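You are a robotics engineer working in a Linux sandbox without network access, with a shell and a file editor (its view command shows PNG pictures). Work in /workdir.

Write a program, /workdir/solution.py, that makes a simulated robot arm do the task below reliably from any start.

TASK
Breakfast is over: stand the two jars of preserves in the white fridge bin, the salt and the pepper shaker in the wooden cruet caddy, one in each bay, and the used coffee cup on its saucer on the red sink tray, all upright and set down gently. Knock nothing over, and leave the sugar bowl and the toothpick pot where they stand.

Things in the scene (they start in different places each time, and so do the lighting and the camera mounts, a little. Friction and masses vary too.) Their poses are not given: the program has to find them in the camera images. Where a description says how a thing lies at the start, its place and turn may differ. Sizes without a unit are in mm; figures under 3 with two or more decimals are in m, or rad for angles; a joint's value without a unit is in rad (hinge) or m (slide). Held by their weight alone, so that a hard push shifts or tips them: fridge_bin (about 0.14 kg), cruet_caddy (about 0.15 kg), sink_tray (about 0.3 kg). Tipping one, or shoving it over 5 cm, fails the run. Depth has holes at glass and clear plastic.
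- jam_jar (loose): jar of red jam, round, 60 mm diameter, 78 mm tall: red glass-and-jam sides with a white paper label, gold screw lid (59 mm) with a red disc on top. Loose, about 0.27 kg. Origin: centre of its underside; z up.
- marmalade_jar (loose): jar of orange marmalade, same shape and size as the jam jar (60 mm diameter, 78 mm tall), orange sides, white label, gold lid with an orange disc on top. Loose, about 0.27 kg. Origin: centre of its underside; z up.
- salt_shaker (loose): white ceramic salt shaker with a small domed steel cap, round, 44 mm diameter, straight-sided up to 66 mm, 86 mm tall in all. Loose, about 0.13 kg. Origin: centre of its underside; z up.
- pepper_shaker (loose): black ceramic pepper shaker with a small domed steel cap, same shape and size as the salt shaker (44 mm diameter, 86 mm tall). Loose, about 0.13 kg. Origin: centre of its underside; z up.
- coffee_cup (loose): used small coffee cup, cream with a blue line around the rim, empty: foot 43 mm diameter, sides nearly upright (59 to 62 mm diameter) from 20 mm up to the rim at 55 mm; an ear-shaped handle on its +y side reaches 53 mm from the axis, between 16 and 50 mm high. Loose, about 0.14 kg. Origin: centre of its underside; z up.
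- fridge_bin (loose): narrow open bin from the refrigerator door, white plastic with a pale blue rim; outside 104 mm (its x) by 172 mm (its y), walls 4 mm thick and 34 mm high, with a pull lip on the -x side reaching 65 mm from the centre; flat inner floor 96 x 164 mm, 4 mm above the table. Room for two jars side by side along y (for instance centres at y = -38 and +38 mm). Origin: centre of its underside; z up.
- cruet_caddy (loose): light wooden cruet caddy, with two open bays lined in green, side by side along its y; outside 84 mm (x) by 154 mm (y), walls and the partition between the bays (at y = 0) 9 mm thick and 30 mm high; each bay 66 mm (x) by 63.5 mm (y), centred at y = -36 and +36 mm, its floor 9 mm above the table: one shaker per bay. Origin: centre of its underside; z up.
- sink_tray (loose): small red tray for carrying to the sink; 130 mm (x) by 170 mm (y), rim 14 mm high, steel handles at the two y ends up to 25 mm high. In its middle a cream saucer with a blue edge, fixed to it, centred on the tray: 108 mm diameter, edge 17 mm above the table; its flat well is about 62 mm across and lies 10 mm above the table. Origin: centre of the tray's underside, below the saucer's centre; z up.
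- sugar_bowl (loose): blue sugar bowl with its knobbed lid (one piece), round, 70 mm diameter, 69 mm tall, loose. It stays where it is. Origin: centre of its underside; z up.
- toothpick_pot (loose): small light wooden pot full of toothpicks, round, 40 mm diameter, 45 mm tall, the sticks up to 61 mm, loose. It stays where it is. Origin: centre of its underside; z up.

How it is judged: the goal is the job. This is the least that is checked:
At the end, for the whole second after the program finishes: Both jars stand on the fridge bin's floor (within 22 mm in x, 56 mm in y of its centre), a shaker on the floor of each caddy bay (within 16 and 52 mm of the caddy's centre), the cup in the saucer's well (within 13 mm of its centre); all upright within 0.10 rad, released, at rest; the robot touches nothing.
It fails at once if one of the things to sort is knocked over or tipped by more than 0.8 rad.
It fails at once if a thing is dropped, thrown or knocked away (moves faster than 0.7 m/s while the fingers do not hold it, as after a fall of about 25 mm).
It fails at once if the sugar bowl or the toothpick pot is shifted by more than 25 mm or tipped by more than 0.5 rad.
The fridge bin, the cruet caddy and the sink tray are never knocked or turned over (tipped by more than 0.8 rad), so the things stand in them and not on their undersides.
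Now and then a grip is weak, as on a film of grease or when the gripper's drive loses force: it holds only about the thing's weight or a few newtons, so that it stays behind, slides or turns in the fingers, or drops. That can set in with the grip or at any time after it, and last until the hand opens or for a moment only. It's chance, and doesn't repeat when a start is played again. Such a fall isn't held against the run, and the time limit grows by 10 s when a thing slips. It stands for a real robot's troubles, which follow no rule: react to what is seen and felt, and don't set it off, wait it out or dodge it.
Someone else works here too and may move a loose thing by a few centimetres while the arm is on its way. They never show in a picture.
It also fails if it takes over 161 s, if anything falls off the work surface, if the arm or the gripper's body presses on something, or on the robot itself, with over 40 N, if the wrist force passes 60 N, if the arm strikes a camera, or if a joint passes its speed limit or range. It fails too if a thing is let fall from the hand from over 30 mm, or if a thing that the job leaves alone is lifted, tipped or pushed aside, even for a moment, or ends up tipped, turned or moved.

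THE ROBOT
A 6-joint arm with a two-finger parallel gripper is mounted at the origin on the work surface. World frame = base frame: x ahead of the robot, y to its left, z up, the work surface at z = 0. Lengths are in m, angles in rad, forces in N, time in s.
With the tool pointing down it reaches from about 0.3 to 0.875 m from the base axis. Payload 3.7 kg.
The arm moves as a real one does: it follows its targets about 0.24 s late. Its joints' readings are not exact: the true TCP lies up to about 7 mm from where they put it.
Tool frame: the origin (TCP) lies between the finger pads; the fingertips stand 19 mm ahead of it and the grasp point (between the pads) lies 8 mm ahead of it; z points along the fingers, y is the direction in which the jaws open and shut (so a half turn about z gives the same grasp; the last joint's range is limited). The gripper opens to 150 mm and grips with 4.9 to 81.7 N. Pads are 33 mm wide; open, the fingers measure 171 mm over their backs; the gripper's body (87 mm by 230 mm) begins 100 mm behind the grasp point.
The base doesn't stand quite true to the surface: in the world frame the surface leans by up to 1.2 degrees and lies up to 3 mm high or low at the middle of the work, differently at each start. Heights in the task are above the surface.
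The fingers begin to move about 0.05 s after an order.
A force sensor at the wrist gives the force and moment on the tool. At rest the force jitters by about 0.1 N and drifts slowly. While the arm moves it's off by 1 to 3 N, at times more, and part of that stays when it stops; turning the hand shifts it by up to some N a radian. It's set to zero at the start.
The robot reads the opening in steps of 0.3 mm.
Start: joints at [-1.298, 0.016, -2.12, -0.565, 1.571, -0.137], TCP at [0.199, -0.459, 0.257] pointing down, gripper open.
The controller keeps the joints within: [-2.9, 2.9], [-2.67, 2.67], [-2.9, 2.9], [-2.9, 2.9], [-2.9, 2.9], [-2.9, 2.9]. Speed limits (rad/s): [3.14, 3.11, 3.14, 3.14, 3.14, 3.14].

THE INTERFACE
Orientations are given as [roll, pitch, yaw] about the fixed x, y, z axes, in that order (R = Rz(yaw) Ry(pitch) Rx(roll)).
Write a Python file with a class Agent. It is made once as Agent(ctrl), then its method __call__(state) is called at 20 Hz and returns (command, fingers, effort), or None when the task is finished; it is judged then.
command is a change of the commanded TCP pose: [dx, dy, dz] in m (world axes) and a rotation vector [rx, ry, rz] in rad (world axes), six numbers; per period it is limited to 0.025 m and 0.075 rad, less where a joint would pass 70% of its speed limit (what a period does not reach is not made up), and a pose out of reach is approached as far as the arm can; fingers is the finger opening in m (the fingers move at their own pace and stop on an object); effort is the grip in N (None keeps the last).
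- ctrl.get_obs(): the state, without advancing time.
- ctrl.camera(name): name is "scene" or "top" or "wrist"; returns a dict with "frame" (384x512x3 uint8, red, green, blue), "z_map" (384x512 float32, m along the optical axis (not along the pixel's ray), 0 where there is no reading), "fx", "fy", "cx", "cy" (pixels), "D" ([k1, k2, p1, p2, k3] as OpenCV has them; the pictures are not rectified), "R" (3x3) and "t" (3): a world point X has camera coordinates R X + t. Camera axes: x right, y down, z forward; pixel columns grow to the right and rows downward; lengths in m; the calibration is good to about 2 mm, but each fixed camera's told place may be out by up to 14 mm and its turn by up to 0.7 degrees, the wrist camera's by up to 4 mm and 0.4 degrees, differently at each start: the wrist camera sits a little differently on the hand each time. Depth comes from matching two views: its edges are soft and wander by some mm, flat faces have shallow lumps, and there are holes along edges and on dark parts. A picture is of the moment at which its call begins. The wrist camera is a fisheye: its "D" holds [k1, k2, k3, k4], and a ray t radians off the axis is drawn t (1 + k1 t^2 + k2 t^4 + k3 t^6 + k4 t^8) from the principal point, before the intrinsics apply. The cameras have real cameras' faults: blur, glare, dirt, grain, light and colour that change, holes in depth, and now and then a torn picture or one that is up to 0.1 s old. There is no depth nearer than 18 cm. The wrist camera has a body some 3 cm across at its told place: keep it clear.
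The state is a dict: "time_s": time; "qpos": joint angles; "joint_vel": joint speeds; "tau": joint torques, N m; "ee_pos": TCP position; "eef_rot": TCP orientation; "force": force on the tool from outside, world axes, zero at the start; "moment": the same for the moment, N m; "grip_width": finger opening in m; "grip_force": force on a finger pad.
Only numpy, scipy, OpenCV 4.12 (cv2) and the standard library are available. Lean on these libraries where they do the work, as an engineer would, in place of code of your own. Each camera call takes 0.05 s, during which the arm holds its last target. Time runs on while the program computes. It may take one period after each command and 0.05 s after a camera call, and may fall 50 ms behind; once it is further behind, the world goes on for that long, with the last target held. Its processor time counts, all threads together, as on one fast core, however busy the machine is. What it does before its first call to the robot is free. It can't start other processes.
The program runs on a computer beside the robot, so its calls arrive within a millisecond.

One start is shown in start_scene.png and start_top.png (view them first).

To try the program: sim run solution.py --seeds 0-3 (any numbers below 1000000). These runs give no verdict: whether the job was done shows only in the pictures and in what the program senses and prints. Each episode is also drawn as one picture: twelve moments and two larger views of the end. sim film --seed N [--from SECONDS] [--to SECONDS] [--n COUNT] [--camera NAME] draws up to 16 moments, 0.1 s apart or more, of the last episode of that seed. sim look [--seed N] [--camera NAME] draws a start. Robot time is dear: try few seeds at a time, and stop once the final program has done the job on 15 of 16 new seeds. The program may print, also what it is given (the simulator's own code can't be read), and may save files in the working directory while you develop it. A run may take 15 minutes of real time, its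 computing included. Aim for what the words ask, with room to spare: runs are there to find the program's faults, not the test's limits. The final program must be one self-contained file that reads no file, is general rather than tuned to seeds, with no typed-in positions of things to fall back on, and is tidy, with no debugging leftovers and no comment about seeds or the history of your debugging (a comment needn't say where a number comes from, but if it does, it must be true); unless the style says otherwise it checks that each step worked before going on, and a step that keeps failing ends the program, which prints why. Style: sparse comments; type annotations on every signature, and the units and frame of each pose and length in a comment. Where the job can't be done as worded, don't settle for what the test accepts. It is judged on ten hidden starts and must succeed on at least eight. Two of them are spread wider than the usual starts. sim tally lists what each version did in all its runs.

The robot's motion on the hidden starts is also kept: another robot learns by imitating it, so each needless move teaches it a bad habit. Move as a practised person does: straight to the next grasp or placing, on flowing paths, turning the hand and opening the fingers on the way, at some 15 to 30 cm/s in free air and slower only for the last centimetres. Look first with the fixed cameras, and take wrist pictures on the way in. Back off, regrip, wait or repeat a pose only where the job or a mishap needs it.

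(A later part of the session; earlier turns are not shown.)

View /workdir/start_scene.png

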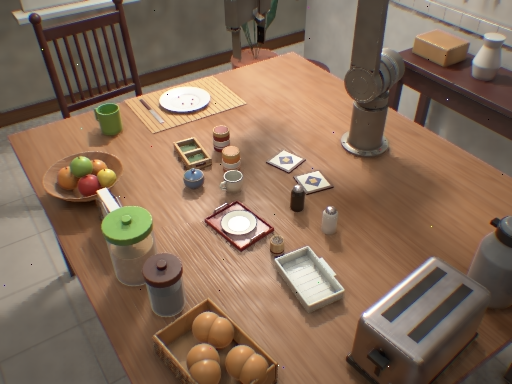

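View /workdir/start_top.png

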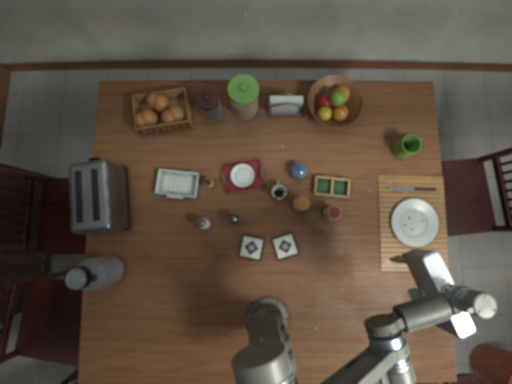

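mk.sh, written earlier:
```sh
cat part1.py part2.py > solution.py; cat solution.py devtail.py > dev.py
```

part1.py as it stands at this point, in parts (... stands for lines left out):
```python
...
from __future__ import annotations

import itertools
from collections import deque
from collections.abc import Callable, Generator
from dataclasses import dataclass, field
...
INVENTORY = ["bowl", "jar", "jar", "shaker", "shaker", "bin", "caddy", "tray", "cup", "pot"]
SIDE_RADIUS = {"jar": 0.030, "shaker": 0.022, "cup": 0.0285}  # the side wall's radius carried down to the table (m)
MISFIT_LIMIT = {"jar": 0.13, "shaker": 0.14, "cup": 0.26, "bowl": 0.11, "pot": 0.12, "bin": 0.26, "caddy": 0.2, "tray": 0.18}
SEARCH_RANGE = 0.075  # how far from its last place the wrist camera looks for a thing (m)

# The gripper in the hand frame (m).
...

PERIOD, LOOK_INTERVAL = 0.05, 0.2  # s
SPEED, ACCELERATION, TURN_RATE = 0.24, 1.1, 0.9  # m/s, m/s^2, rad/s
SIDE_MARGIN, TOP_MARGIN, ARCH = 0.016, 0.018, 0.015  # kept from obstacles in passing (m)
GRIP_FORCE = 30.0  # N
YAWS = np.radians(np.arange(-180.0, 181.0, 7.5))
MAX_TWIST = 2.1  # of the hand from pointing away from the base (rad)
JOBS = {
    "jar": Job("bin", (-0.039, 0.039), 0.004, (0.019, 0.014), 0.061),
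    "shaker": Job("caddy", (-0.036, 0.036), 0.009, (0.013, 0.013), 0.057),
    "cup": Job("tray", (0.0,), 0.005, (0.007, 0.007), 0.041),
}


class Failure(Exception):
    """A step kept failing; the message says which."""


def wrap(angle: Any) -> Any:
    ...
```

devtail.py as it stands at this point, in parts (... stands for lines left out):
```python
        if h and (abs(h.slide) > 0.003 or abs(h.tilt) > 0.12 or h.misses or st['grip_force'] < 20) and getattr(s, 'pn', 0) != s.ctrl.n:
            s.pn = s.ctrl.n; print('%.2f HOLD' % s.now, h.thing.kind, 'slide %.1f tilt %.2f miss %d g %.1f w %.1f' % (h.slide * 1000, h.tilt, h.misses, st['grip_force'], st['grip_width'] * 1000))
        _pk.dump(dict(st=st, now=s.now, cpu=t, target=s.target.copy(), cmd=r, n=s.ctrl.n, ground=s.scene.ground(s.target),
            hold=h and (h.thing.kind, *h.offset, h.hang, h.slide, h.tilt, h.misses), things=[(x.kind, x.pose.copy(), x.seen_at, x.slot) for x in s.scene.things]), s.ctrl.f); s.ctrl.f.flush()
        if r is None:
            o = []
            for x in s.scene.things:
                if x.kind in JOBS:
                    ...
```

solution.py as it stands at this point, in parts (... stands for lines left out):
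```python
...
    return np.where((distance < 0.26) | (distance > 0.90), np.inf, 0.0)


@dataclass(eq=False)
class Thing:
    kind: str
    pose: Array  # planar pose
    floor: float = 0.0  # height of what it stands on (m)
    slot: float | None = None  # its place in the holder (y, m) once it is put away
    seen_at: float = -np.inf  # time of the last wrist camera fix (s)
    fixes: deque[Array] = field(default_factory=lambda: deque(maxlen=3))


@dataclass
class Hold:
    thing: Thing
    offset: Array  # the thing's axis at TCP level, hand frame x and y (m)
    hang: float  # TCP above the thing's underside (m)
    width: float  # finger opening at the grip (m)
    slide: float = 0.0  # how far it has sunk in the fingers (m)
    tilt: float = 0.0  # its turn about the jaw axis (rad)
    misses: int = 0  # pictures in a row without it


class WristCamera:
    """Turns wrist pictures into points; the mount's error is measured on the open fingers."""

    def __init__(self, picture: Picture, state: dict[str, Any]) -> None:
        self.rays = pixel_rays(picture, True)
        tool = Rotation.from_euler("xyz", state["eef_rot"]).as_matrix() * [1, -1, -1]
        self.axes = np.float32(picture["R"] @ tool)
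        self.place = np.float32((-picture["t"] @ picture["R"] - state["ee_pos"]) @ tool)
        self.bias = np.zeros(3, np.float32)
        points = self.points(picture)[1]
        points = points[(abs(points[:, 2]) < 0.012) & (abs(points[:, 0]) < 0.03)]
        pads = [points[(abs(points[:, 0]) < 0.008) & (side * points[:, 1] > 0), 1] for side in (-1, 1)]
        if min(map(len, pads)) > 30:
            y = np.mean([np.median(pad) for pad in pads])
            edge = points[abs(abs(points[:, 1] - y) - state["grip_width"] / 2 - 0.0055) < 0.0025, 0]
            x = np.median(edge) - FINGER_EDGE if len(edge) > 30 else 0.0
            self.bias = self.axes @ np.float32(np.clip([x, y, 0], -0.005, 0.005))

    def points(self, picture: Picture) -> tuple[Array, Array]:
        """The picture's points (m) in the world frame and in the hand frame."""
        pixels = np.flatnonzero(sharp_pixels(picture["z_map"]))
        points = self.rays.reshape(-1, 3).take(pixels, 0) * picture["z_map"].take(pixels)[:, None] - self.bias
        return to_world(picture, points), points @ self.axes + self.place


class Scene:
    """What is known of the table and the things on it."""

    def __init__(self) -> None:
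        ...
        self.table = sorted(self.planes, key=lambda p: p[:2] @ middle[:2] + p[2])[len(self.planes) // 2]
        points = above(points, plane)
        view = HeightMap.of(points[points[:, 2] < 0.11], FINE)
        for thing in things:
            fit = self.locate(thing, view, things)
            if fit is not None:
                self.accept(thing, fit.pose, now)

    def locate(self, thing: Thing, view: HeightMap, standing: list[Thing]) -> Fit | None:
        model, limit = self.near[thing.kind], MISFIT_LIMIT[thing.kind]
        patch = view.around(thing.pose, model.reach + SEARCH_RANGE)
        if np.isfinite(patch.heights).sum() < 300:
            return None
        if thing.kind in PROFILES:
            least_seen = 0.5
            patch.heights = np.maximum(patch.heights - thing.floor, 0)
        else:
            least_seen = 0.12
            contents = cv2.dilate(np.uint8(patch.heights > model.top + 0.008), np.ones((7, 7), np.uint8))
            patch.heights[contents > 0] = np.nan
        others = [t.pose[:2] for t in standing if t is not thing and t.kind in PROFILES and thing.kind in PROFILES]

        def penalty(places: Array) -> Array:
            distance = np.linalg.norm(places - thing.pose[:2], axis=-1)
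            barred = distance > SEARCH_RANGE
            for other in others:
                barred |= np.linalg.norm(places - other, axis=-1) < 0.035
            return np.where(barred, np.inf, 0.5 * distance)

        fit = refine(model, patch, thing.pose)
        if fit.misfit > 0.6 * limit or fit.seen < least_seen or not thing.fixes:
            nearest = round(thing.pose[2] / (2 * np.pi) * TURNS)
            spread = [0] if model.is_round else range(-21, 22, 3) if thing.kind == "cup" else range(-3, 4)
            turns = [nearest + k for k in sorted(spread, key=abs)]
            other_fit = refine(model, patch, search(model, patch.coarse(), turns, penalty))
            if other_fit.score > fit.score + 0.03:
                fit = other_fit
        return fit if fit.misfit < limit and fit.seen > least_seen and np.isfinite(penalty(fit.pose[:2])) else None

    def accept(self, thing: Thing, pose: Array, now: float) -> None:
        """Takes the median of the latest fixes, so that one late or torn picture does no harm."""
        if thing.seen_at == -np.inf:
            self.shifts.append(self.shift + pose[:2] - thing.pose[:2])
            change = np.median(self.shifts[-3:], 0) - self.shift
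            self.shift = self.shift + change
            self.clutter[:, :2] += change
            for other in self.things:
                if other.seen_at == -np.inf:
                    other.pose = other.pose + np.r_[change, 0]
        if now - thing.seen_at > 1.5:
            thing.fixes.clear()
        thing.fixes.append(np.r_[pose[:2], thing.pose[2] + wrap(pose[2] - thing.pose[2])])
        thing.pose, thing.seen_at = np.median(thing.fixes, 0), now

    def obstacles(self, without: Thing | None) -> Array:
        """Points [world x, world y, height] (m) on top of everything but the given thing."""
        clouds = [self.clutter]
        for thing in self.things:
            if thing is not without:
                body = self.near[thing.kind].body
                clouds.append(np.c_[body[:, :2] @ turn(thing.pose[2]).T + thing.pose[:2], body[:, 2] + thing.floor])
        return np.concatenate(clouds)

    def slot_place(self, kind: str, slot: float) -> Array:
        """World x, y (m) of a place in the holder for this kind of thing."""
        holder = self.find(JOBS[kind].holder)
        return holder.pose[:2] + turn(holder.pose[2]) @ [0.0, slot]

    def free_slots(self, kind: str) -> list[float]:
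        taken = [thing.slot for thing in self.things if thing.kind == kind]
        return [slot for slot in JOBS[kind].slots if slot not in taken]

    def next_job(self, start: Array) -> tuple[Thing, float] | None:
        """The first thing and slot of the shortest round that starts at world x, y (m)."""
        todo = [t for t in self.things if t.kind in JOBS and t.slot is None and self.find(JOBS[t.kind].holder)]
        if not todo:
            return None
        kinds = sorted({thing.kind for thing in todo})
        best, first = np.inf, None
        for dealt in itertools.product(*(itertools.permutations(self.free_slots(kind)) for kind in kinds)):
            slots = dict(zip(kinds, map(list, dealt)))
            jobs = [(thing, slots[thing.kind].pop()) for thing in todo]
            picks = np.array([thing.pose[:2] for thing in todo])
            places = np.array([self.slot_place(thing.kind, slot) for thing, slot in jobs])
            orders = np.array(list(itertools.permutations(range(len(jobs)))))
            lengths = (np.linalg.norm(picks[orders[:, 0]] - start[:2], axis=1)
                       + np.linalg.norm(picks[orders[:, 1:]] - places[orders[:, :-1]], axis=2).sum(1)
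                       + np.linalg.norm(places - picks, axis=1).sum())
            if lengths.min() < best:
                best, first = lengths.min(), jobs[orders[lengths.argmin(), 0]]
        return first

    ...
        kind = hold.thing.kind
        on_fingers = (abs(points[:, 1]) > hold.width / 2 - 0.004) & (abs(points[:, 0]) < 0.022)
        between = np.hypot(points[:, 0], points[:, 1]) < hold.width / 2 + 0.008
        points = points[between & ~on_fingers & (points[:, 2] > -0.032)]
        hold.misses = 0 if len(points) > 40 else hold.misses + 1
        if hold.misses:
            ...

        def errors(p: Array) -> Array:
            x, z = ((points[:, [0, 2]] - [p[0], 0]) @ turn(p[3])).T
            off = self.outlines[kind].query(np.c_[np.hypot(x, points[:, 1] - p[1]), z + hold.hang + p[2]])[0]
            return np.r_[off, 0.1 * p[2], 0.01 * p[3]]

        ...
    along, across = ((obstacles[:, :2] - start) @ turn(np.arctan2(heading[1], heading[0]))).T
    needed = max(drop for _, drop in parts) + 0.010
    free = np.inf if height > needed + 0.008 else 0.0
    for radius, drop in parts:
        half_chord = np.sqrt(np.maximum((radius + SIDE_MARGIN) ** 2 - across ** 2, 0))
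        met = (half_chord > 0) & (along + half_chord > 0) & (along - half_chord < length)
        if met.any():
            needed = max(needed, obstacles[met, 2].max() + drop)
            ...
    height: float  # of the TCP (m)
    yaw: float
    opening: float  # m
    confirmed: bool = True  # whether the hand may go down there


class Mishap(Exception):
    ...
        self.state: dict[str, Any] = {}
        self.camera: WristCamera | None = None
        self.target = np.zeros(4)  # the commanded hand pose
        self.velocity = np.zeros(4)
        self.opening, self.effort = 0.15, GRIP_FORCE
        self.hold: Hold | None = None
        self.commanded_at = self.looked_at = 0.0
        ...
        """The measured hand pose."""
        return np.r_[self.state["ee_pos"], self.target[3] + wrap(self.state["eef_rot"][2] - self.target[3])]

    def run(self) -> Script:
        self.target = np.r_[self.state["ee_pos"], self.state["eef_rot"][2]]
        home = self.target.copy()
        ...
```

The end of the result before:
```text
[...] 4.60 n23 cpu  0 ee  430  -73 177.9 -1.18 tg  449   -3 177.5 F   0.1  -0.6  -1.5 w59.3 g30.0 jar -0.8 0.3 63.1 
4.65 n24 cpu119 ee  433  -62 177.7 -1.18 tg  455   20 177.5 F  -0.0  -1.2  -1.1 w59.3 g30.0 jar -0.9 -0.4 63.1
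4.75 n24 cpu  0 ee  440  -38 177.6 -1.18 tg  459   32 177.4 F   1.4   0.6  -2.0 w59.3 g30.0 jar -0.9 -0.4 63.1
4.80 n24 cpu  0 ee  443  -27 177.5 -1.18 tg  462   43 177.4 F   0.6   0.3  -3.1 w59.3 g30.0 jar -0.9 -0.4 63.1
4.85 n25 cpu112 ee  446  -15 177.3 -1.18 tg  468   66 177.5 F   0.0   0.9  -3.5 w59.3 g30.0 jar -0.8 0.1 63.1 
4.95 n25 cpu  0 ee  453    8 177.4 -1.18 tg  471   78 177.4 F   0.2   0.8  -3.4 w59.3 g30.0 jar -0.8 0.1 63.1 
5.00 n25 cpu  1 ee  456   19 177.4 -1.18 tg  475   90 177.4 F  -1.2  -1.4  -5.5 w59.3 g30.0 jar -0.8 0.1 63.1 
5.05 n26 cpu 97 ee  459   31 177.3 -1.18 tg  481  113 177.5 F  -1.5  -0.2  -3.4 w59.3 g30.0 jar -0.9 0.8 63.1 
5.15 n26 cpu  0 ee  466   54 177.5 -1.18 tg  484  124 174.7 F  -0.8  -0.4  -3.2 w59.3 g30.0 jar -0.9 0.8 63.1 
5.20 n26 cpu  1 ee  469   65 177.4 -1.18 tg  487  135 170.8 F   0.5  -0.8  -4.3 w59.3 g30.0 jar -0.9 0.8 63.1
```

```bash
cd /workdir; python3 - <<'E'
s=open('part2.py').read()

a=s.index("@dataclass(eq=False)"); b=s.index("class WristCamera")
s=s[:a]+'''@dataclass(eq=False)
class Thing:
    kind: str
    pose: Array  # planar pose
    floor: float = 0.0  # height of what it stands on (m)
    slot: float | None = None  # its place in the holder (y, m) once it is put away
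    lost: bool = False  # the pose is only a guess
    seen_at: float = -np.inf  # time of the last wrist camera fix (s)
    fixes: deque[Array] = field(default_factory=lambda: deque(maxlen=3))

    @property
    def steady(self) -> bool:
        """Whether the last two fixes agree."""
        return len(self.fixes) > 1 and np.linalg.norm((self.fixes[-1] - self.fixes[-2])[:2]) < 0.005

    def lose(self) -> None:
        self.lost, self.slot = True, None
        self.fixes.clear()


@dataclass
class Hold:
    thing: Thing
    slot: float  # where it is bound (y in its holder, m)
    offset: Array  # the thing's axis at TCP level, hand frame x and y (m)
    grasp: float  # TCP above the thing's underside at the grip (m)
    width: float  # finger opening at the grip (m)
    yaw: float  # the thing's yaw less the hand's (rad)
    slide: float = 0.0  # how far it has sunk in the fingers since (m)
    tilt: float = 0.0  # its turn about the jaw axis (rad)
    misses: int = 0  # pictures in a row without it
    underside: float = 0.0  # height of its underside in the last picture (m)
    weak: bool = False

    @property
    def hang(self) -> float:
        """TCP above the thing's lowest point (m)."""
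        lean = max(abs(self.tilt) - 0.06, 0.0)
        return (self.grasp + self.slide) * np.cos(lean) + self.width / 2 * np.sin(lean)

    @property
    def foot(self) -> Array:
        """Centre of the thing's underside, hand frame x and y (m)."""
        lean = self.tilt - np.clip(self.tilt, -0.06, 0.06)
        return self.offset + [(self.grasp + self.slide) * np.sin(lean), 0.0]


'''+s[b:]

a=s.index("        for thing in things:\n            fit = self.locate"); b=s.index("    def obstacles(")
s=s[:a]+'''        for thing in things:
            fit = self.locate(thing, view, things)
            if fit is not None:
                self.accept(thing, fit.pose, now)
        for thing in things:
            if thing.kind in JOBS and thing.seen_at == now and thing.steady:
                self.review(thing, now)

    def locate(self, thing: Thing, view: HeightMap, standing: list[Thing]) -> Fit | None:
        """Fits a thing where it was, and searches round about if it does not fit there."""
        model, limit = self.near[thing.kind], MISFIT_LIMIT[thing.kind]
        search_range = LOST_RANGE if thing.lost else SEARCH_RANGE
        patch = view.around(thing.pose, model.reach + search_range)
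        if np.isfinite(patch.heights).sum() < 300:
            return None
        others = []
        if thing.kind in HOLDERS:
            least_seen = 0.4 if thing.lost else 0.12
            contents = cv2.dilate(np.uint8(patch.heights > model.top + 0.008), np.ones((7, 7), np.uint8))
            patch.heights[contents > 0] = np.nan
        else:
            least_seen = 0.5
            patch.heights = np.maximum(patch.heights - thing.floor, 0)
            others = [t.pose[:2] for t in standing if t is not thing and t.kind not in HOLDERS and not t.lost]

        def penalty(places: Array) -> Array:
            distance = np.linalg.norm(places - thing.pose[:2], axis=-1)
            barred = distance > search_range
            for other in others:
                barred |= np.linalg.norm(places - other, axis=-1) < 0.035
            return np.where(barred, np.inf, 0.5 * distance)

        fit = refine(model, patch, thing.pose)
        if fit.misfit > 0.6 and fit.seen > 0.5:
            thing.fixes.clear()
        if fit.misfit > 0.6 * limit or fit.seen < least_seen or not thing.fixes:
            nearest = round(thing.pose[2] / (2 * np.pi) * TURNS)
            spread = [0] if model.is_round else range(-3, 4) if thing.kind in HOLDERS else range(-21, 25, 3)
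            turns = [nearest + k for k in sorted(spread, key=abs)]
            other_fit = refine(model, patch, search(model, patch.coarse(), turns, penalty))
            if other_fit.score > fit.score + 0.03:
                fit = other_fit
        return fit if fit.misfit < limit and fit.seen > least_seen and np.isfinite(penalty(fit.pose[:2])) else None

    def accept(self, thing: Thing, pose: Array, now: float) -> None:
        """Takes the median of the latest fixes, so that one late or torn picture does no harm."""
        if thing.seen_at == -np.inf:
            self.shifts.append(self.shift + pose[:2] - thing.pose[:2])
            change = np.median(self.shifts[-3:], 0) - self.shift
            self.shift = self.shift + change
            self.clutter[:, :2] += change
            for other in self.things:
                if other.seen_at == -np.inf:
                    other.pose = other.pose + np.r_[change, 0]
        if now - thing.seen_at > 1.5:
            thing.fixes.clear()
        thing.fixes.append(np.r_[pose[:2], thing.pose[2] + wrap(pose[2] - thing.pose[2])])
        thing.pose, thing.seen_at = np.median(thing.fixes, 0), now
        thing.lost &= not thing.steady

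    def review(self, thing: Thing, now: float) -> None:
        """Works out what a freshly seen thing stands on, and whether it is in its place."""
        thing.floor = self.floor_at(thing.pose)
        job = JOBS[thing.kind]
        holder = self.find(job.holder)
        if holder and now - holder.seen_at < 2.0 and holder.steady:
            thing.slot = None
            for slot in self.free_slots(thing.kind):
                if (abs((thing.pose[:2] - holder.pose[:2]) @ turn(holder.pose[2]) - [0, slot]) < job.play).all():
                    thing.slot = slot

    def floor_at(self, place: Array) -> float:
        """Height (m) at which a thing stands at world x, y (m): a holder's floor or the table."""
        for job in JOBS.values():
            holder = self.find(job.holder)
            if holder and shape_height(job.holder, *((place[:2] - holder.pose[:2]) @ turn(holder.pose[2]))) > 0:
                return job.floor
        return 0.0

    def free_spot(self, near: Array, radius: float, without: Thing) -> Array:
        """World x, y (m) of the nearest spot with `radius` (m) of free table round it."""
        spots = near[:2] + np.mgrid[-25:26, -25:26].reshape(2, -1).T * 0.01
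        room = cKDTree(self.obstacles(without)[:, :2]).query(spots, distance_upper_bound=radius)[0]
        cost = np.linalg.norm(spots - near[:2], axis=1) + 20 * np.maximum(radius - room, 0)
        return spots[np.argmin(cost + (abs(np.hypot(*spots.T) - 0.57) > 0.25))]

'''+s[b:]

s=s.replace("z + hold.hang + p[2]])[0]","z + hold.grasp + p[2]])[0]")

a=s.index("    for radius, drop in parts:\n        half_chord"); b=s.index("        met = (half")
s=s[:a]+'''    margin = np.where((along > 0) & (along < length), SIDE_MARGIN, END_MARGIN)
    for radius, drop in parts:
        half_chord = np.sqrt(np.maximum((radius + margin) ** 2 - across ** 2, 0))
'''+s[b:]

a=s.index("    def run(self)")
s=s[:a]+'''    @property
    def height(self) -> float:
        """The measured height of the TCP (m)."""
        return self.hand[2] - self.scene.ground(self.hand)

    def run(self) -> Script:
        self.target = np.r_[self.state["ee_pos"], self.state["eef_rot"][2]]
        self.home = self.target.copy()
        self.camera = WristCamera(self.ctrl.camera("wrist"), self.state)
        self.survey()
        mishaps: Counter[str] = Counter()
        while (task := self.next_task()) is not None:
            subject, script = task
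            try:
                yield from script
            except Mishap as mishap:
                print(f"{self.now:.1f} s, {subject}: {mishap}")
                mishaps[subject] += 1
                if mishaps[subject] > MAX_MISHAPS:
                    raise Failure(f"{subject}: too many mishaps, the last being that {mishap}") from mishap
            if self.now > TIME_LIMIT:
                raise Failure("out of time")
        print(f"All five things are in their places after {self.now:.1f} s.")

    def next_task(self) -> tuple[str, Script] | None:
        """What to do next and to which kind of thing; None when all is done."""
        scene, hold = self.scene, self.hold
        if hold:
            holder = scene.find(JOBS[hold.thing.kind].holder)
            if holder is None or (hold.weak and np.linalg.norm(holder.pose[:2] - self.target[:2]) > NEAR_ENOUGH):
                return hold.thing.kind, self.set_aside()
            return hold.thing.kind, self.look_for(holder) if holder.lost else self.put_away()
        for thing in scene.things:
            if thing.lost:
                return thing.kind, self.look_for(thing)
        if job := scene.next_job(self.target):
            return job[0].kind, self.pick(*job)
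        if missing := [kind for kind in scene.missing() if kind in JOBS or kind in HOLDERS]:
            return missing[0], self.survey_from_home(missing[0])
        if self.height < LEAVE_HEIGHT - 0.02:
            return "hand", self.withdraw()
        return None

    def survey(self) -> None:
        self.scene.survey([self.ctrl.camera("top") for _ in range(3)])
        self.state = self.ctrl.get_obs()

    def look(self) -> None:
        """Takes a wrist picture and updates the scene and the hold from it."""
        self.looked_at = self.now
        world, hand = self.camera.points(self.ctrl.camera("wrist"))
        own = (abs(hand[:, 0]) < 0.026) & (abs(abs(hand[:, 1]) - self.state["grip_width"] / 2 - 0.007) < 0.012)
        own &= hand[:, 2] > -TIP - 0.006
        if hold := self.hold:
            self.scene.measure_hold(hold, hand[hand[:, 2] > -0.032])
            hold.underside = self.height - hold.hang
            own |= (hand[:, 2] > -hold.hang - 0.004) & (np.hypot(hand[:, 0], hand[:, 1]) < hold.width / 2 + 0.007)
        things = [thing for thing in self.scene.things if not hold or thing is not hold.thing]
        self.scene.track(world[~own], things, self.now)
        self.state = self.ctrl.get_obs()

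    def step(self, wanted: Array, look: bool = True) -> Script:
        """One control period at about the wanted hand velocity (m/s and rad/s, world frame)."""
        dt = float(np.clip(self.now - self.commanded_at, PERIOD, 2 * PERIOD))
        change = wanted - self.velocity
        change[:3] *= min(1.0, ACCELERATION * dt / (np.linalg.norm(change[:3]) + 1e-9))
        change[3] = np.clip(change[3], -6 * dt, 6 * dt)
        self.velocity += change
        move = self.velocity * dt
        move[:3] *= min(1.0, 0.0249 / (np.linalg.norm(move[:3]) + 1e-9))
        move[3] = np.clip(move[3], -0.0749, 0.0749)
        self.target = self.target + move
        self.commanded_at = self.now
        yield np.r_[move[:3], 0.0, 0.0, move[3]], self.opening, self.effort
        if look and self.now - self.looked_at > LOOK_INTERVAL - 0.01:
            self.look()
        self.forces.append(self.state["force"][2])
        if self.hold:
            self.check_hold(self.hold)

    @property
    def push(self) -> float:
        """The recent rise of the upward force on the hand (N)."""
        return self.forces[-1] - np.median(self.forces)

    def check_hold(self, hold: Hold) -> None:
        width, force = self.state["grip_width"], self.state["grip_force"]
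        if width < 0.018 or (hold.misses > 1 and force < 1.0):
            self.let_go(0.04)
            hold.thing.lose()
            raise Mishap("it slipped out of the fingers")
        if hold.slide > 0.005 and hold.underside < hold.thing.floor + 0.004:
            self.let_go(0.03)
            raise Mishap("it stayed behind")
        if not hold.weak and (hold.slide > 0.006 or force < 0.6 * GRIP_FORCE or width < hold.width - 0.004):
            hold.weak, self.effort = True, FIRM_GRIP_FORCE
            raise Mishap("the grip is failing")

    def let_go(self, gap: float) -> None:
        """Starts to open the fingers by `gap` (m) and notes where the held thing is."""
        hold, self.hold = self.hold, None
        thing = hold.thing
        thing.pose = np.r_[self.hand[:2] + turn(self.hand[3]) @ hold.foot, self.hand[3] + hold.yaw]
        thing.floor, thing.seen_at = self.scene.floor_at(thing.pose), self.looked_at
        thing.fixes.clear()
        self.opening = hold.width + gap

    def pause(self, duration: float) -> Script:
        end = self.now + duration
        while self.now < end:
            yield from self.step(np.zeros(4))

    def rise(self, height: float, speed: float = SPEED, stop: bool = True) -> Script:
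        """Straight up at `speed` (m/s) until the TCP's target is `height` (m) above the table."""
        while (gap := self.scene.ground(self.target) + height - self.target[2]) > 0.004:
            yield from self.step(np.array([0, 0, braking_speed(gap, speed) if stop else speed, 0]))

    def hand_parts(self) -> list[tuple[float, float]]:
        """Discs (radius, drop below the TCP) (m) that enclose the fingers, the gripper's body and the held thing."""
        width = self.hold.width if self.hold else max(self.opening, self.state["grip_width"])
        parts = [(np.hypot(width / 2 + FINGER_THICKNESS, PAD_HALF), TIP), (np.hypot(*PALM_HALF), -PALM_RISE)]
        if self.hold:
            parts.append((self.scene.near[self.hold.thing.kind].radius + abs(self.hold.foot[0]), self.hold.hang))
        return parts

    def travel(self, plan: Callable[[bool], Goal]) -> Script:
        """Arches up, across and down to a goal that is planned anew after every picture.

        `plan` is told whether the hand is on the last, vertical part of the way."""
        descending, planned_at, waiting_since, deadline = False, None, self.now, self.now + 15.0
        while self.now < deadline:
            if planned_at != self.looked_at:
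                goal, planned_at = plan(descending), self.looked_at
                obstacles = self.scene.obstacles(self.hold.thing if self.hold else None)
            offset, twist = goal.place - self.target[:2], goal.yaw - self.target[3]
            distance = float(np.linalg.norm(offset))
            height = self.target[2] - self.scene.ground(self.target)
            aligned = max(distance, 0.06 * abs(twist)) < (0.011 if descending else 0.007)
            descending = aligned and self.may_descend(goal, descending)
            if descending or not aligned:
                waiting_since = self.now
            elif goal.thing and self.now - waiting_since > 1.2:
                goal.thing.lose()
                raise Mishap(f"the {goal.thing.kind} is not to be seen where it was")
            if descending:
                free, gap = np.inf, goal.height - height
                if abs(gap) < 0.0015 and distance < 0.0015:
                    return
                if gap < 0 and self.push > 8.0:
                    if self.hold and self.height - goal.height < 0.007:
                        return
                    yield from self.back_off()
                climb = np.sign(gap) * min(braking_speed(abs(gap), 0.16), 0.012 + 4.5 * abs(gap))
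            else:
                needed, free = scan_path(obstacles, self.hand_parts(), self.target[:2], goal.place, height)
                gap = max(needed + TOP_MARGIN, goal.height) + min(0.5 * distance, ARCH) - height
                climb = np.sign(gap) * braking_speed(abs(gap), 0.2)
                if gap < 0:
                    climb = max(climb, gap * SPEED / max(distance - 0.03, 0.03))
            speed = braking_speed(min(distance, free), np.clip(distance * TURN_RATE / (abs(twist) + 1e-6), 0.15, SPEED))
            spin = np.clip(twist / max(0.18, (distance - 0.07) / SPEED), -1.4 * TURN_RATE, 1.4 * TURN_RATE)
            wanted = np.r_[offset / (distance + 1e-9) * speed, climb, spin if free > 0 else 0.0]
            wanted[:3] *= min(1.0, SPEED / (np.linalg.norm(wanted[:3]) + 1e-9))
            if free > 0:
                self.opening = goal.opening
            yield from self.step(wanted)
        raise Mishap("the hand does not get there")

    def may_descend(self, goal: Goal, descending: bool) -> bool:
        """The hand goes down only with its fingers ready and on a thing that it has just seen at rest."""
        if goal.thing is None:
            return True
        if descending:
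            return goal.thing.steady
        is_open = self.hold is not None or self.state["grip_width"] > goal.opening - 0.006
        return is_open and goal.thing.steady and self.now - goal.thing.seen_at < 0.8

    def back_off(self) -> Script:
        self.velocity[:] = 0
        yield from self.rise(self.height + 0.05)
        yield from self.pause(0.4)
        raise Mishap("the hand struck something on the way down")

    def pick(self, thing: Thing, slot: float) -> Script:
        job, width = JOBS[thing.kind], 2 * PROFILES[thing.kind][-1][0]
        start_yaw, choice = self.target[3], None

        def plan(descending: bool) -> Goal:
            nonlocal choice
            if thing.slot is not None:
                raise Mishap("it is in its place after all")
            obstacles, height = self.scene.obstacles(thing), thing.floor + job.grasp
            room = hand_room(obstacles, thing.pose, height, width, YAWS)
            if not descending:
                there = self.scene.slot_place(thing.kind, slot)
                later = stance_cost(hand_room(obstacles, there, job.floor + job.grasp, width, YAWS), there)
                cost = stance_cost(room, thing.pose) + turn_cost(YAWS - start_yaw)
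                cost += (later + turn_cost(YAWS[:, None] - YAWS)).min(1)
                if thing.kind == "cup":
                    handle_off = np.arcsin(abs(np.cos(YAWS - thing.pose[2])))
                    cost += (np.maximum(handle_off - 0.25, 0) / 0.2) ** 2 + 100 * (handle_off > 0.7)
                if choice is None or cost.min() < cost[choice] - 0.5:
                    choice = int(cost.argmin())
            return Goal(thing.pose[:2], height, YAWS[choice], width + np.clip(room[choice], 0.012, 0.032), thing)

        yield from self.travel(plan)
        yield from self.grip(thing, width)
        offset = (thing.pose[:2] - self.hand[:2]) @ turn(self.hand[3]) * [1, 0]
        self.hold = Hold(thing, slot, offset, self.height - thing.floor, self.state["grip_width"],
                         thing.pose[2] - self.hand[3])
        yield from self.rise(self.height + 0.04, speed=0.14, stop=False)

    def grip(self, thing: Thing, width: float) -> Script:
        """Closes the fingers, once the arm has caught up, on a thing `width` (m) across."""
        opening, deadline = self.opening, self.now + 1.0
        while np.linalg.norm((self.hand - self.target)[:3]) > 0.007:
            if self.now > deadline:
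                self.target = self.hand
                yield from self.back_off()
            yield from self.step(np.zeros(4), look=False)
        self.opening, self.effort = 0.0, GRIP_FORCE
        widths, deadline = deque(maxlen=2), self.now + 1.0
        while self.now < deadline and (len(widths) < 2 or np.ptp(widths) > 0.0007 or widths[-1] > width + 0.006):
            yield from self.step(np.zeros(4), look=False)
            widths.append(self.state["grip_width"])
        if abs(widths[-1] - width) > 0.007:
            self.opening = opening
            thing.lose()
            yield from self.pause(0.4)
            raise Mishap("the fingers did not close on it")
        if self.state["grip_force"] < 0.6 * GRIP_FORCE:
            self.opening = opening
            yield from self.pause(0.3)
            raise Mishap("the grip is weak")

    def put_away(self) -> Script:
        hold = self.hold
        thing, job = hold.thing, JOBS[hold.thing.kind]
        yield from self.put_down(lambda: self.scene.slot_place(thing.kind, hold.slot), job.floor, self.scene.find(job.holder))
        thing.slot = hold.slot

    def set_aside(self) -> Script:
        """Stands the held thing on the nearest free spot, to grip it anew."""
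        thing = self.hold.thing
        spot = self.target[:2] + 0.15 * self.velocity[:2]
        if np.linalg.norm(spot - thing.pose[:2]) > 0.015:
            spot = self.scene.free_spot(spot, self.scene.near[thing.kind].radius + 0.025, thing)
        yield from self.put_down(lambda: spot, self.scene.floor_at(spot), None)

    def put_down(self, where: Callable[[], Array], floor: float, holder: Thing | None) -> Script:
        """Carries the held thing to world x, y `where()` (m), lowers it until it touches at about the height
        `floor` (m), and lets go."""
        hold, start_yaw, choice, room = self.hold, self.target[3], None, np.zeros(0)

        def plan(descending: bool) -> Goal:
            nonlocal choice, room
            there, height = where(), floor + hold.hang
            room = hand_room(self.scene.obstacles(hold.thing), there, height, hold.width, YAWS)
            cost = stance_cost(room, there) + turn_cost(YAWS - start_yaw)
            if choice is None or (not descending and cost.min() < cost[choice] - 0.5):
                choice = int(cost.argmin())
            return Goal(there - turn(YAWS[choice]) @ hold.foot, height, YAWS[choice], 0.0, holder)

        yield from self.travel(plan)
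        yield from self.touch_down(floor + hold.hang, hold.weak)
        self.let_go(np.clip(room[choice], 0.008, 0.022))
        yield from self.await_opening(min(hold.width + 0.008, self.opening - 0.002))

    def touch_down(self, height: float, weak: bool) -> Script:
        """Creeps down until the held thing bears on something, expected with the TCP at `height` (m).
        A weak grip passes on too little force to go by, so there the height decides."""
        while self.push < 3.0 and not (weak and self.height < height - 0.001):
            if self.height < height - 0.015:
                yield from self.rise(height + 0.05)
                raise Mishap("it does not touch down")
            yield from self.step(np.array([0, 0, -0.009, 0]), look=False)

    def await_opening(self, width: float) -> Script:
        deadline = self.now + 1.5
        while self.state["grip_width"] < width:
            if self.now > deadline:
                raise Failure("the fingers do not open")
            yield from self.step(np.zeros(4), look=False)

    def look_for(self, thing: Thing) -> Script:
        """Brings the wrist camera over where a lost thing should be; if it is not there, forgets it."""
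        yaw, opening = self.target[3], self.opening
        spot = thing.pose[:2] - turn(yaw) @ [0.1 if self.hold else 0.03, 0.0]
        legs = (self.rise(LEAVE_HEIGHT), self.pause(0.4),
                self.travel(lambda _: Goal(spot, VIEW_HEIGHT, yaw, opening)), self.pause(1.0))
        for command in itertools.chain(*legs):
            yield command
            if not thing.lost:
                return
        self.scene.things.remove(thing)
        if self.hold is None:
            yield from self.survey_from_home(thing.kind)

    def survey_from_home(self, kind: str) -> Script:
        """Takes the arm out of the top camera's way to find a missing thing."""
        goal = Goal(self.home[:2], self.home[2], self.home[3], self.opening)
        yield from self.travel(lambda _: goal)
        yield from self.pause(0.3)
        self.survey()
        if kind in self.scene.missing():
            raise Mishap("it is nowhere to be seen standing")

    def withdraw(self) -> Script:
        yield from self.rise(LEAVE_HEIGHT)
        yield from self.pause(0.3)
'''
s=s.replace('''    confirmed: bool = True  # whether the hand may go down there
''','''    thing: Thing | None = None  # what must be in sight before the hand goes down
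''')
s=s.replace('''        self.velocity = np.zeros(4)
''','''        self.home = np.zeros(4)  # the hand pose at the start
        self.velocity = np.zeros(4)
        self.forces: deque[float] = deque([0.0], maxlen=9)  # the latest upward forces on the hand (N)
''')
s=s.replace(" & (points[:, 2] > -0.032)]","]")
open('part2.py','w').write(s)

s=open('part1.py').read()
s=s.replace("from collections import deque","from collections import Counter, deque")
s=s.replace("SEARCH_RANGE = 0.075  # how far from its last place the wrist camera looks for a thing (m)","SEARCH_RANGE, LOST_RANGE = 0.075, 0.2  # how far the wrist camera looks for a thing, and for a lost one (m)")
s=s.replace("SIDE_MARGIN, TOP_MARGIN, ARCH = 0.016, 0.018, 0.015","SIDE_MARGIN, END_MARGIN, TOP_MARGIN, ARCH = 0.028, 0.011, 0.018, 0.012")
s=s.replace("GRIP_FORCE = 30.0  # N","""LEAVE_HEIGHT, VIEW_HEIGHT = 0.14, 0.2  # of the TCP clear of everything, and when searching (m)
NEAR_ENOUGH = 0.12  # a failing grip is still carried to a holder this near (m)
GRIP_FORCE, FIRM_GRIP_FORCE = 30.0, 70.0  # N
MAX_MISHAPS, TIME_LIMIT = 6, 150.0  # per kind of thing; s""")
s=s.replace('''

class Failure''','''HOLDERS = [job.holder for job in JOBS.values()]


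class Failure''')
s=s.replace("0.005, (0.007, 0.007)","0.005, (0.008, 0.008)")
open('part1.py','w').write(s)
s=open('devtail.py').read()
s=s.replace("h.hang, h.slide","h.grasp, h.slide")
s=s.replace("        if r is None:\n","""        if getattr(s, 'ph', None) and not h: print('%.1f rel' % s.now, s.ph.thing.kind, 'dz %.1f push %.1f' % ((s.height - s.ph.hang - s.ph.thing.floor) * 1000, s.push), end='; ')
        s.ph = h
        if r is None:
""")
open('devtail.py','w').write(s)
E
sh mk.sh; sim run dev.py --seeds 7-14
```

```text
seed 7: ran (30.83 s, 0.13 s of it while the program computed)
  peaks (forces smoothed over 0.04 s; joint_speed as a share of its limit): {'wrist_N': 10.88, 'joint_speed': 0.27}
  printed:
    LOG /workdir/data/r663385
    6.0 JUMP shaker [163.0, -13.0, 1.0] last seen 3.2
    6.0 rel shaker dz 0.1 push 6.8; 11.9 JUMP cup [104.0, 173.0, -0.0] last seen 9.0
    11.9 rel cup dz 0.8 push 6.8; 17.4 JUMP shaker [69.0, -298.0, -262.0] last seen 13.9
    17.4 rel shaker dz -0.1 push 4.2; 23.2 JUMP jar [109.0, -375.0, 0.0] last seen 19.4
    23.2 rel jar dz 0.9 push 8.6; 28.6 JUMP jar [134.0, -152.0, -262.0] last seen 25.4
    28.6 rel jar dz 1.0 push 4.3; All five things are in their places after 29.5 s.
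    END jar [0.0, 37.0] jar [1.0, -39.0] shaker [-2.0, 36.0] shaker [-3.0, -35.0] cup [2.0, -2.0]
seed 8: ran (31.17 s, 0.12 s of it while the program computed)
  peaks (forces smoothed over 0.04 s; joint_speed as a share of its limit): {'wrist_N': 8.0, 'joint_speed': 0.26}; upsets: ['jam_jar was moved 16 mm at 23.9 s']
  printed:
    LOG /workdir/data/r394145
    6.0 JUMP shaker [181.0, -25.0, 0.0] last seen 2.8
    6.0 rel shaker dz -0.1 push 6.6; 11.4 JUMP shaker [162.0, -23.0, -0.0] last seen 8.4
    11.4 rel shaker dz -0.3 push 6.6; 16.7 JUMP cup [218.0, 16.0, 0.0] last seen 13.8
    16.7 rel cup dz 0.1 push 4.4; 22.7 JUMP jar [69.0, 305.0, -0.0] last seen 19.3
    22.7 rel jar dz 0.8 push 8.0; 24.8 JUMP jar [8.0, 13.0, -0.0] last seen 24.5
    28.9 JUMP jar [219.0, 104.0, 0.0] last seen 25.5
    28.9 rel jar dz 0.7 push 3.6; All five things are in their places after 29.9 s.
    END jar [1.0, -39.0] jar [1.0, 39.0] shaker [2.0, 34.0] shaker [3.0, -37.0] cup [1.0, 2.0]
seed 9: ran (36.13 s, 0.12 s of it while the program computed)
  peaks (forces smoothed over 0.04 s; joint_speed as a share of its limit): {'wrist_N': 8.91, 'joint_speed': 0.28}; upsets: ['jam_jar was moved 22 mm at 8.7 s']
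  printed:
    LOG /workdir/data/r937698
    3.2 s, shaker: the grip is failing
    3.42 HOLD shaker slide 3.2 tilt 0.01 miss 0 g 70.0 w 42.9
    3.62 HOLD shaker slide 3.2 tilt 0.01 miss 0 g 70.0 w 42.9
    3.83 HOLD shaker slide 3.3 tilt 0.01 miss 0 g 70.0 w 42.9
    4.5 JUMP shaker [11.0, 22.0, -0.0] last seen 2.2
    4.5 rel shaker dz -0.1 push 6.2; 9.8 JUMP shaker [187.0, 401.0, 0.0] last seen 5.7
    9.8 rel shaker dz -0.6 push 6.9; 15.7 JUMP cup [119.0, 119.0, 1.0] last seen 13.0
    15.7 rel cup dz -0.3 push 5.1; 22.5 JUMP jar [164.0, -435.0, -0.0] last seen 18.3
    22.5 rel jar dz 0.5 push 7.2; 27.6 JUMP shaker [100.0, 129.0, 262.0] last seen 24.7
    27.6 rel shaker dz -0.7 push 6.3; 33.9 JUMP jar [159.0, -411.0, 131.0] last seen 29.6
    33.9 rel jar dz 0.3 push 6.9; All five things are in their places after 34.8 s.
    END jar [1.0, -39.0] jar [1.0, 39.0] shaker [0.0, -35.0] shaker [-1.0, 35.0] cup [0.0, -2.0]
seed 10: ran (32.24 s, 0.14 s of it while the program computed)
  peaks (forces smoothed over 0.04 s; joint_speed as a share of its limit): {'wrist_N': 7.13, 'joint_speed': 0.29}
  printed:
    LOG /workdir/data/r561961
    5.2 JUMP jar [148.0, -44.0, 1.0] last seen 2.6
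    5.2 rel jar dz 1.0 push 9.2; 10.5 JUMP shaker [177.0, 110.0, -0.0] last seen 7.4
    10.5 rel shaker dz -0.1 push 6.8; 16.7 JUMP cup [88.0, 365.0, -0.0] last seen 13.1
    16.7 rel cup dz 0.0 push 7.0; 22.5 JUMP shaker [233.0, -286.0, -131.0] last seen 18.7
    22.5 rel shaker dz 0.1 push 5.5; 30.0 JUMP jar [27.0, -609.0, -523.0] last seen 25.1
    30.0 rel jar dz 1.1 push 7.2; All five things are in their places after 30.9 s.
    END jar [2.0, -39.0] jar [2.0, 39.0] shaker [-2.0, 36.0] shaker [-2.0, -35.0] cup [-1.0, -1.0]
seed 11: ran (26.82 s, 0.12 s of it while the program computed)
  peaks (forces smoothed over 0.04 s; joint_speed as a share of its limit): {'wrist_N': 11.26, 'joint_speed': 0.28}
  printed:
    LOG /workdir/data/r711990
    4.9 JUMP shaker [115.0, 72.0, -0.0] last seen 2.2
    4.9 rel shaker dz 0.1 push 7.5; 10.1 JUMP shaker [133.0, 4.0, -131.0] last seen 7.1
    10.1 rel shaker dz 0.2 push 8.4; 14.8 JUMP cup [135.0, 44.0, 0.0] last seen 12.1
    14.8 rel cup dz 0.1 push 7.9; 19.4 JUMP jar [39.0, 123.0, -0.0] last seen 16.8
    19.4 rel jar dz 0.9 push 10.2; 24.5 JUMP jar [140.0, -23.0, -785.0] last seen 21.4
    24.5 rel jar dz 1.0 push 10.2; All five things are in their places after 25.5 s.
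    END jar [2.0, -38.0] jar [0.0, 38.0] shaker [-0.0, -35.0] shaker [-1.0, 36.0] cup [1.0, 1.0]
seed 12: ran (35.13 s, 0.12 s of it while the program computed)
  peaks (forces smoothed over 0.04 s; joint_speed as a share of its limit): {'wrist_N': 10.34, 'joint_speed': 0.26}
  printed:
    LOG /workdir/data/r356496
    6.1 JUMP jar [212.0, -91.0, 0.0] last seen 3.0
    6.1 rel jar dz 0.5 push 6.4; 12.7 JUMP shaker [257.0, -114.0, 0.0] last seen 9.3
    12.7 rel shaker dz -0.5 push 5.0; 19.3 JUMP shaker [215.0, -255.0, -130.0] last seen 15.5
    19.3 rel shaker dz -0.1 push 6.6; 25.8 JUMP cup [-100.0, 558.0, -0.0] last seen 21.1
    25.8 rel cup dz -0.0 push 5.5; 32.9 JUMP jar [223.0, -566.0, -393.0] last seen 27.8
    32.9 rel jar dz 0.7 push 6.1; All five things are in their places after 33.8 s.
    END jar [1.0, 38.0] jar [2.0, -40.0] shaker [2.0, -36.0] shaker [1.0, 36.0] cup [-1.0, 1.0]
seed 13: ran (29.69 s, 0.09 s of it while the program computed)
  peaks (forces smoothed over 0.04 s; joint_speed as a share of its limit): {'wrist_N': 11.37, 'joint_speed': 0.32}; upsets: ['jam_jar was moved 32 mm at 1.6 s']
  printed:
    LOG /workdir/data/r728472
    4.9 JUMP jar [171.0, 103.0, -0.0] last seen 1.9
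    4.9 rel jar dz 1.1 push 7.3; 10.1 JUMP jar [130.0, -25.0, 1.0] last seen 7.1
    10.1 rel jar dz 0.9 push 13.6; 15.6 JUMP cup [15.0, 365.0, -0.0] last seen 11.9
    15.6 rel cup dz 0.2 push 7.1; 21.7 JUMP shaker [274.0, -101.0, 0.0] last seen 18.2
    21.7 rel shaker dz 0.0 push 5.0; 27.4 JUMP shaker [199.0, -118.0, -654.0] last seen 24.1
    27.4 rel shaker dz 0.6 push 9.8; All five things are in their places after 28.4 s.
    END jar [2.0, 36.0] jar [2.0, -41.0] shaker [2.0, -35.0] shaker [0.0, 36.0] cup [-0.0, -1.0]
seed 14: ran (36.93 s, 0.17 s of it while the program computed)
  peaks (forces smoothed over 0.04 s; joint_speed as a share of its limit): {'wrist_N': 11.5, 'joint_speed': 0.26}
  printed:
    LOG /workdir/data/r298727
    5.8 JUMP jar [284.0, 176.0, -0.0] last seen 2.2
    5.8 rel jar dz 0.7 push 8.7; 11.3 JUMP shaker [-10.0, -227.0, 0.0] last seen 8.2
    11.3 rel shaker dz 0.0 push 6.7; 15.7 s, cup: the grip is failing
    15.68 HOLD cup slide 0.2 tilt -0.01 miss 0 g 15.7 w 61.4
    15.82 HOLD cup slide 0.8 tilt 0.03 miss 0 g 13.8 w 59.3
    16.02 HOLD cup slide 0.8 tilt 0.04 miss 0 g 13.8 w 59.3
    16.8 rel cup dz -1.2 push 1.2; 20.7 JUMP cup [155.0, -57.0, 1.0] last seen 18.0
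    20.7 rel cup dz -0.1 push 7.2; 23.23 HOLD jar slide -0.9 tilt 0.01 miss 0 g 19.8 w 59.0
    23.3 s, jar: the grip is failing
    23.38 HOLD jar slide 0.6 tilt 0.02 miss 0 g 13.4 w 59.0
    24.2 rel jar dz 0.9 push 10.4; 28.5 JUMP jar [189.0, -114.0, -263.0] last seen 25.4
    28.5 rel jar dz 0.9 push 7.3; 34.7 JUMP shaker [-51.0, -388.0, -131.0] last seen 30.5
    34.7 rel shaker dz 0.2 push 6.0; All five things are in their places after 35.6 s.
    END jar [2.0, 38.0] jar [1.0, -40.0] shaker [2.0, 34.0] shaker [1.0, -37.0] cup [-2.0, 1.0]
seed 7 drawn, picture: /workdir/pics/film_29_7.png
seed 8 drawn, picture: /workdir/pics/film_29_8.png
seed 9 drawn, picture: /workdir/pics/film_29_9.png
seed 10 drawn, picture: /workdir/pics/film_29_10.png
seed 11 drawn, picture: /workdir/pics/film_29_11.png
seed 12 drawn, picture: /workdir/pics/film_29_12.png
seed 13 drawn, picture: /workdir/pics/film_29_13.png
seed 14 drawn, picture: /workdir/pics/film_29_14.png
8 run
```

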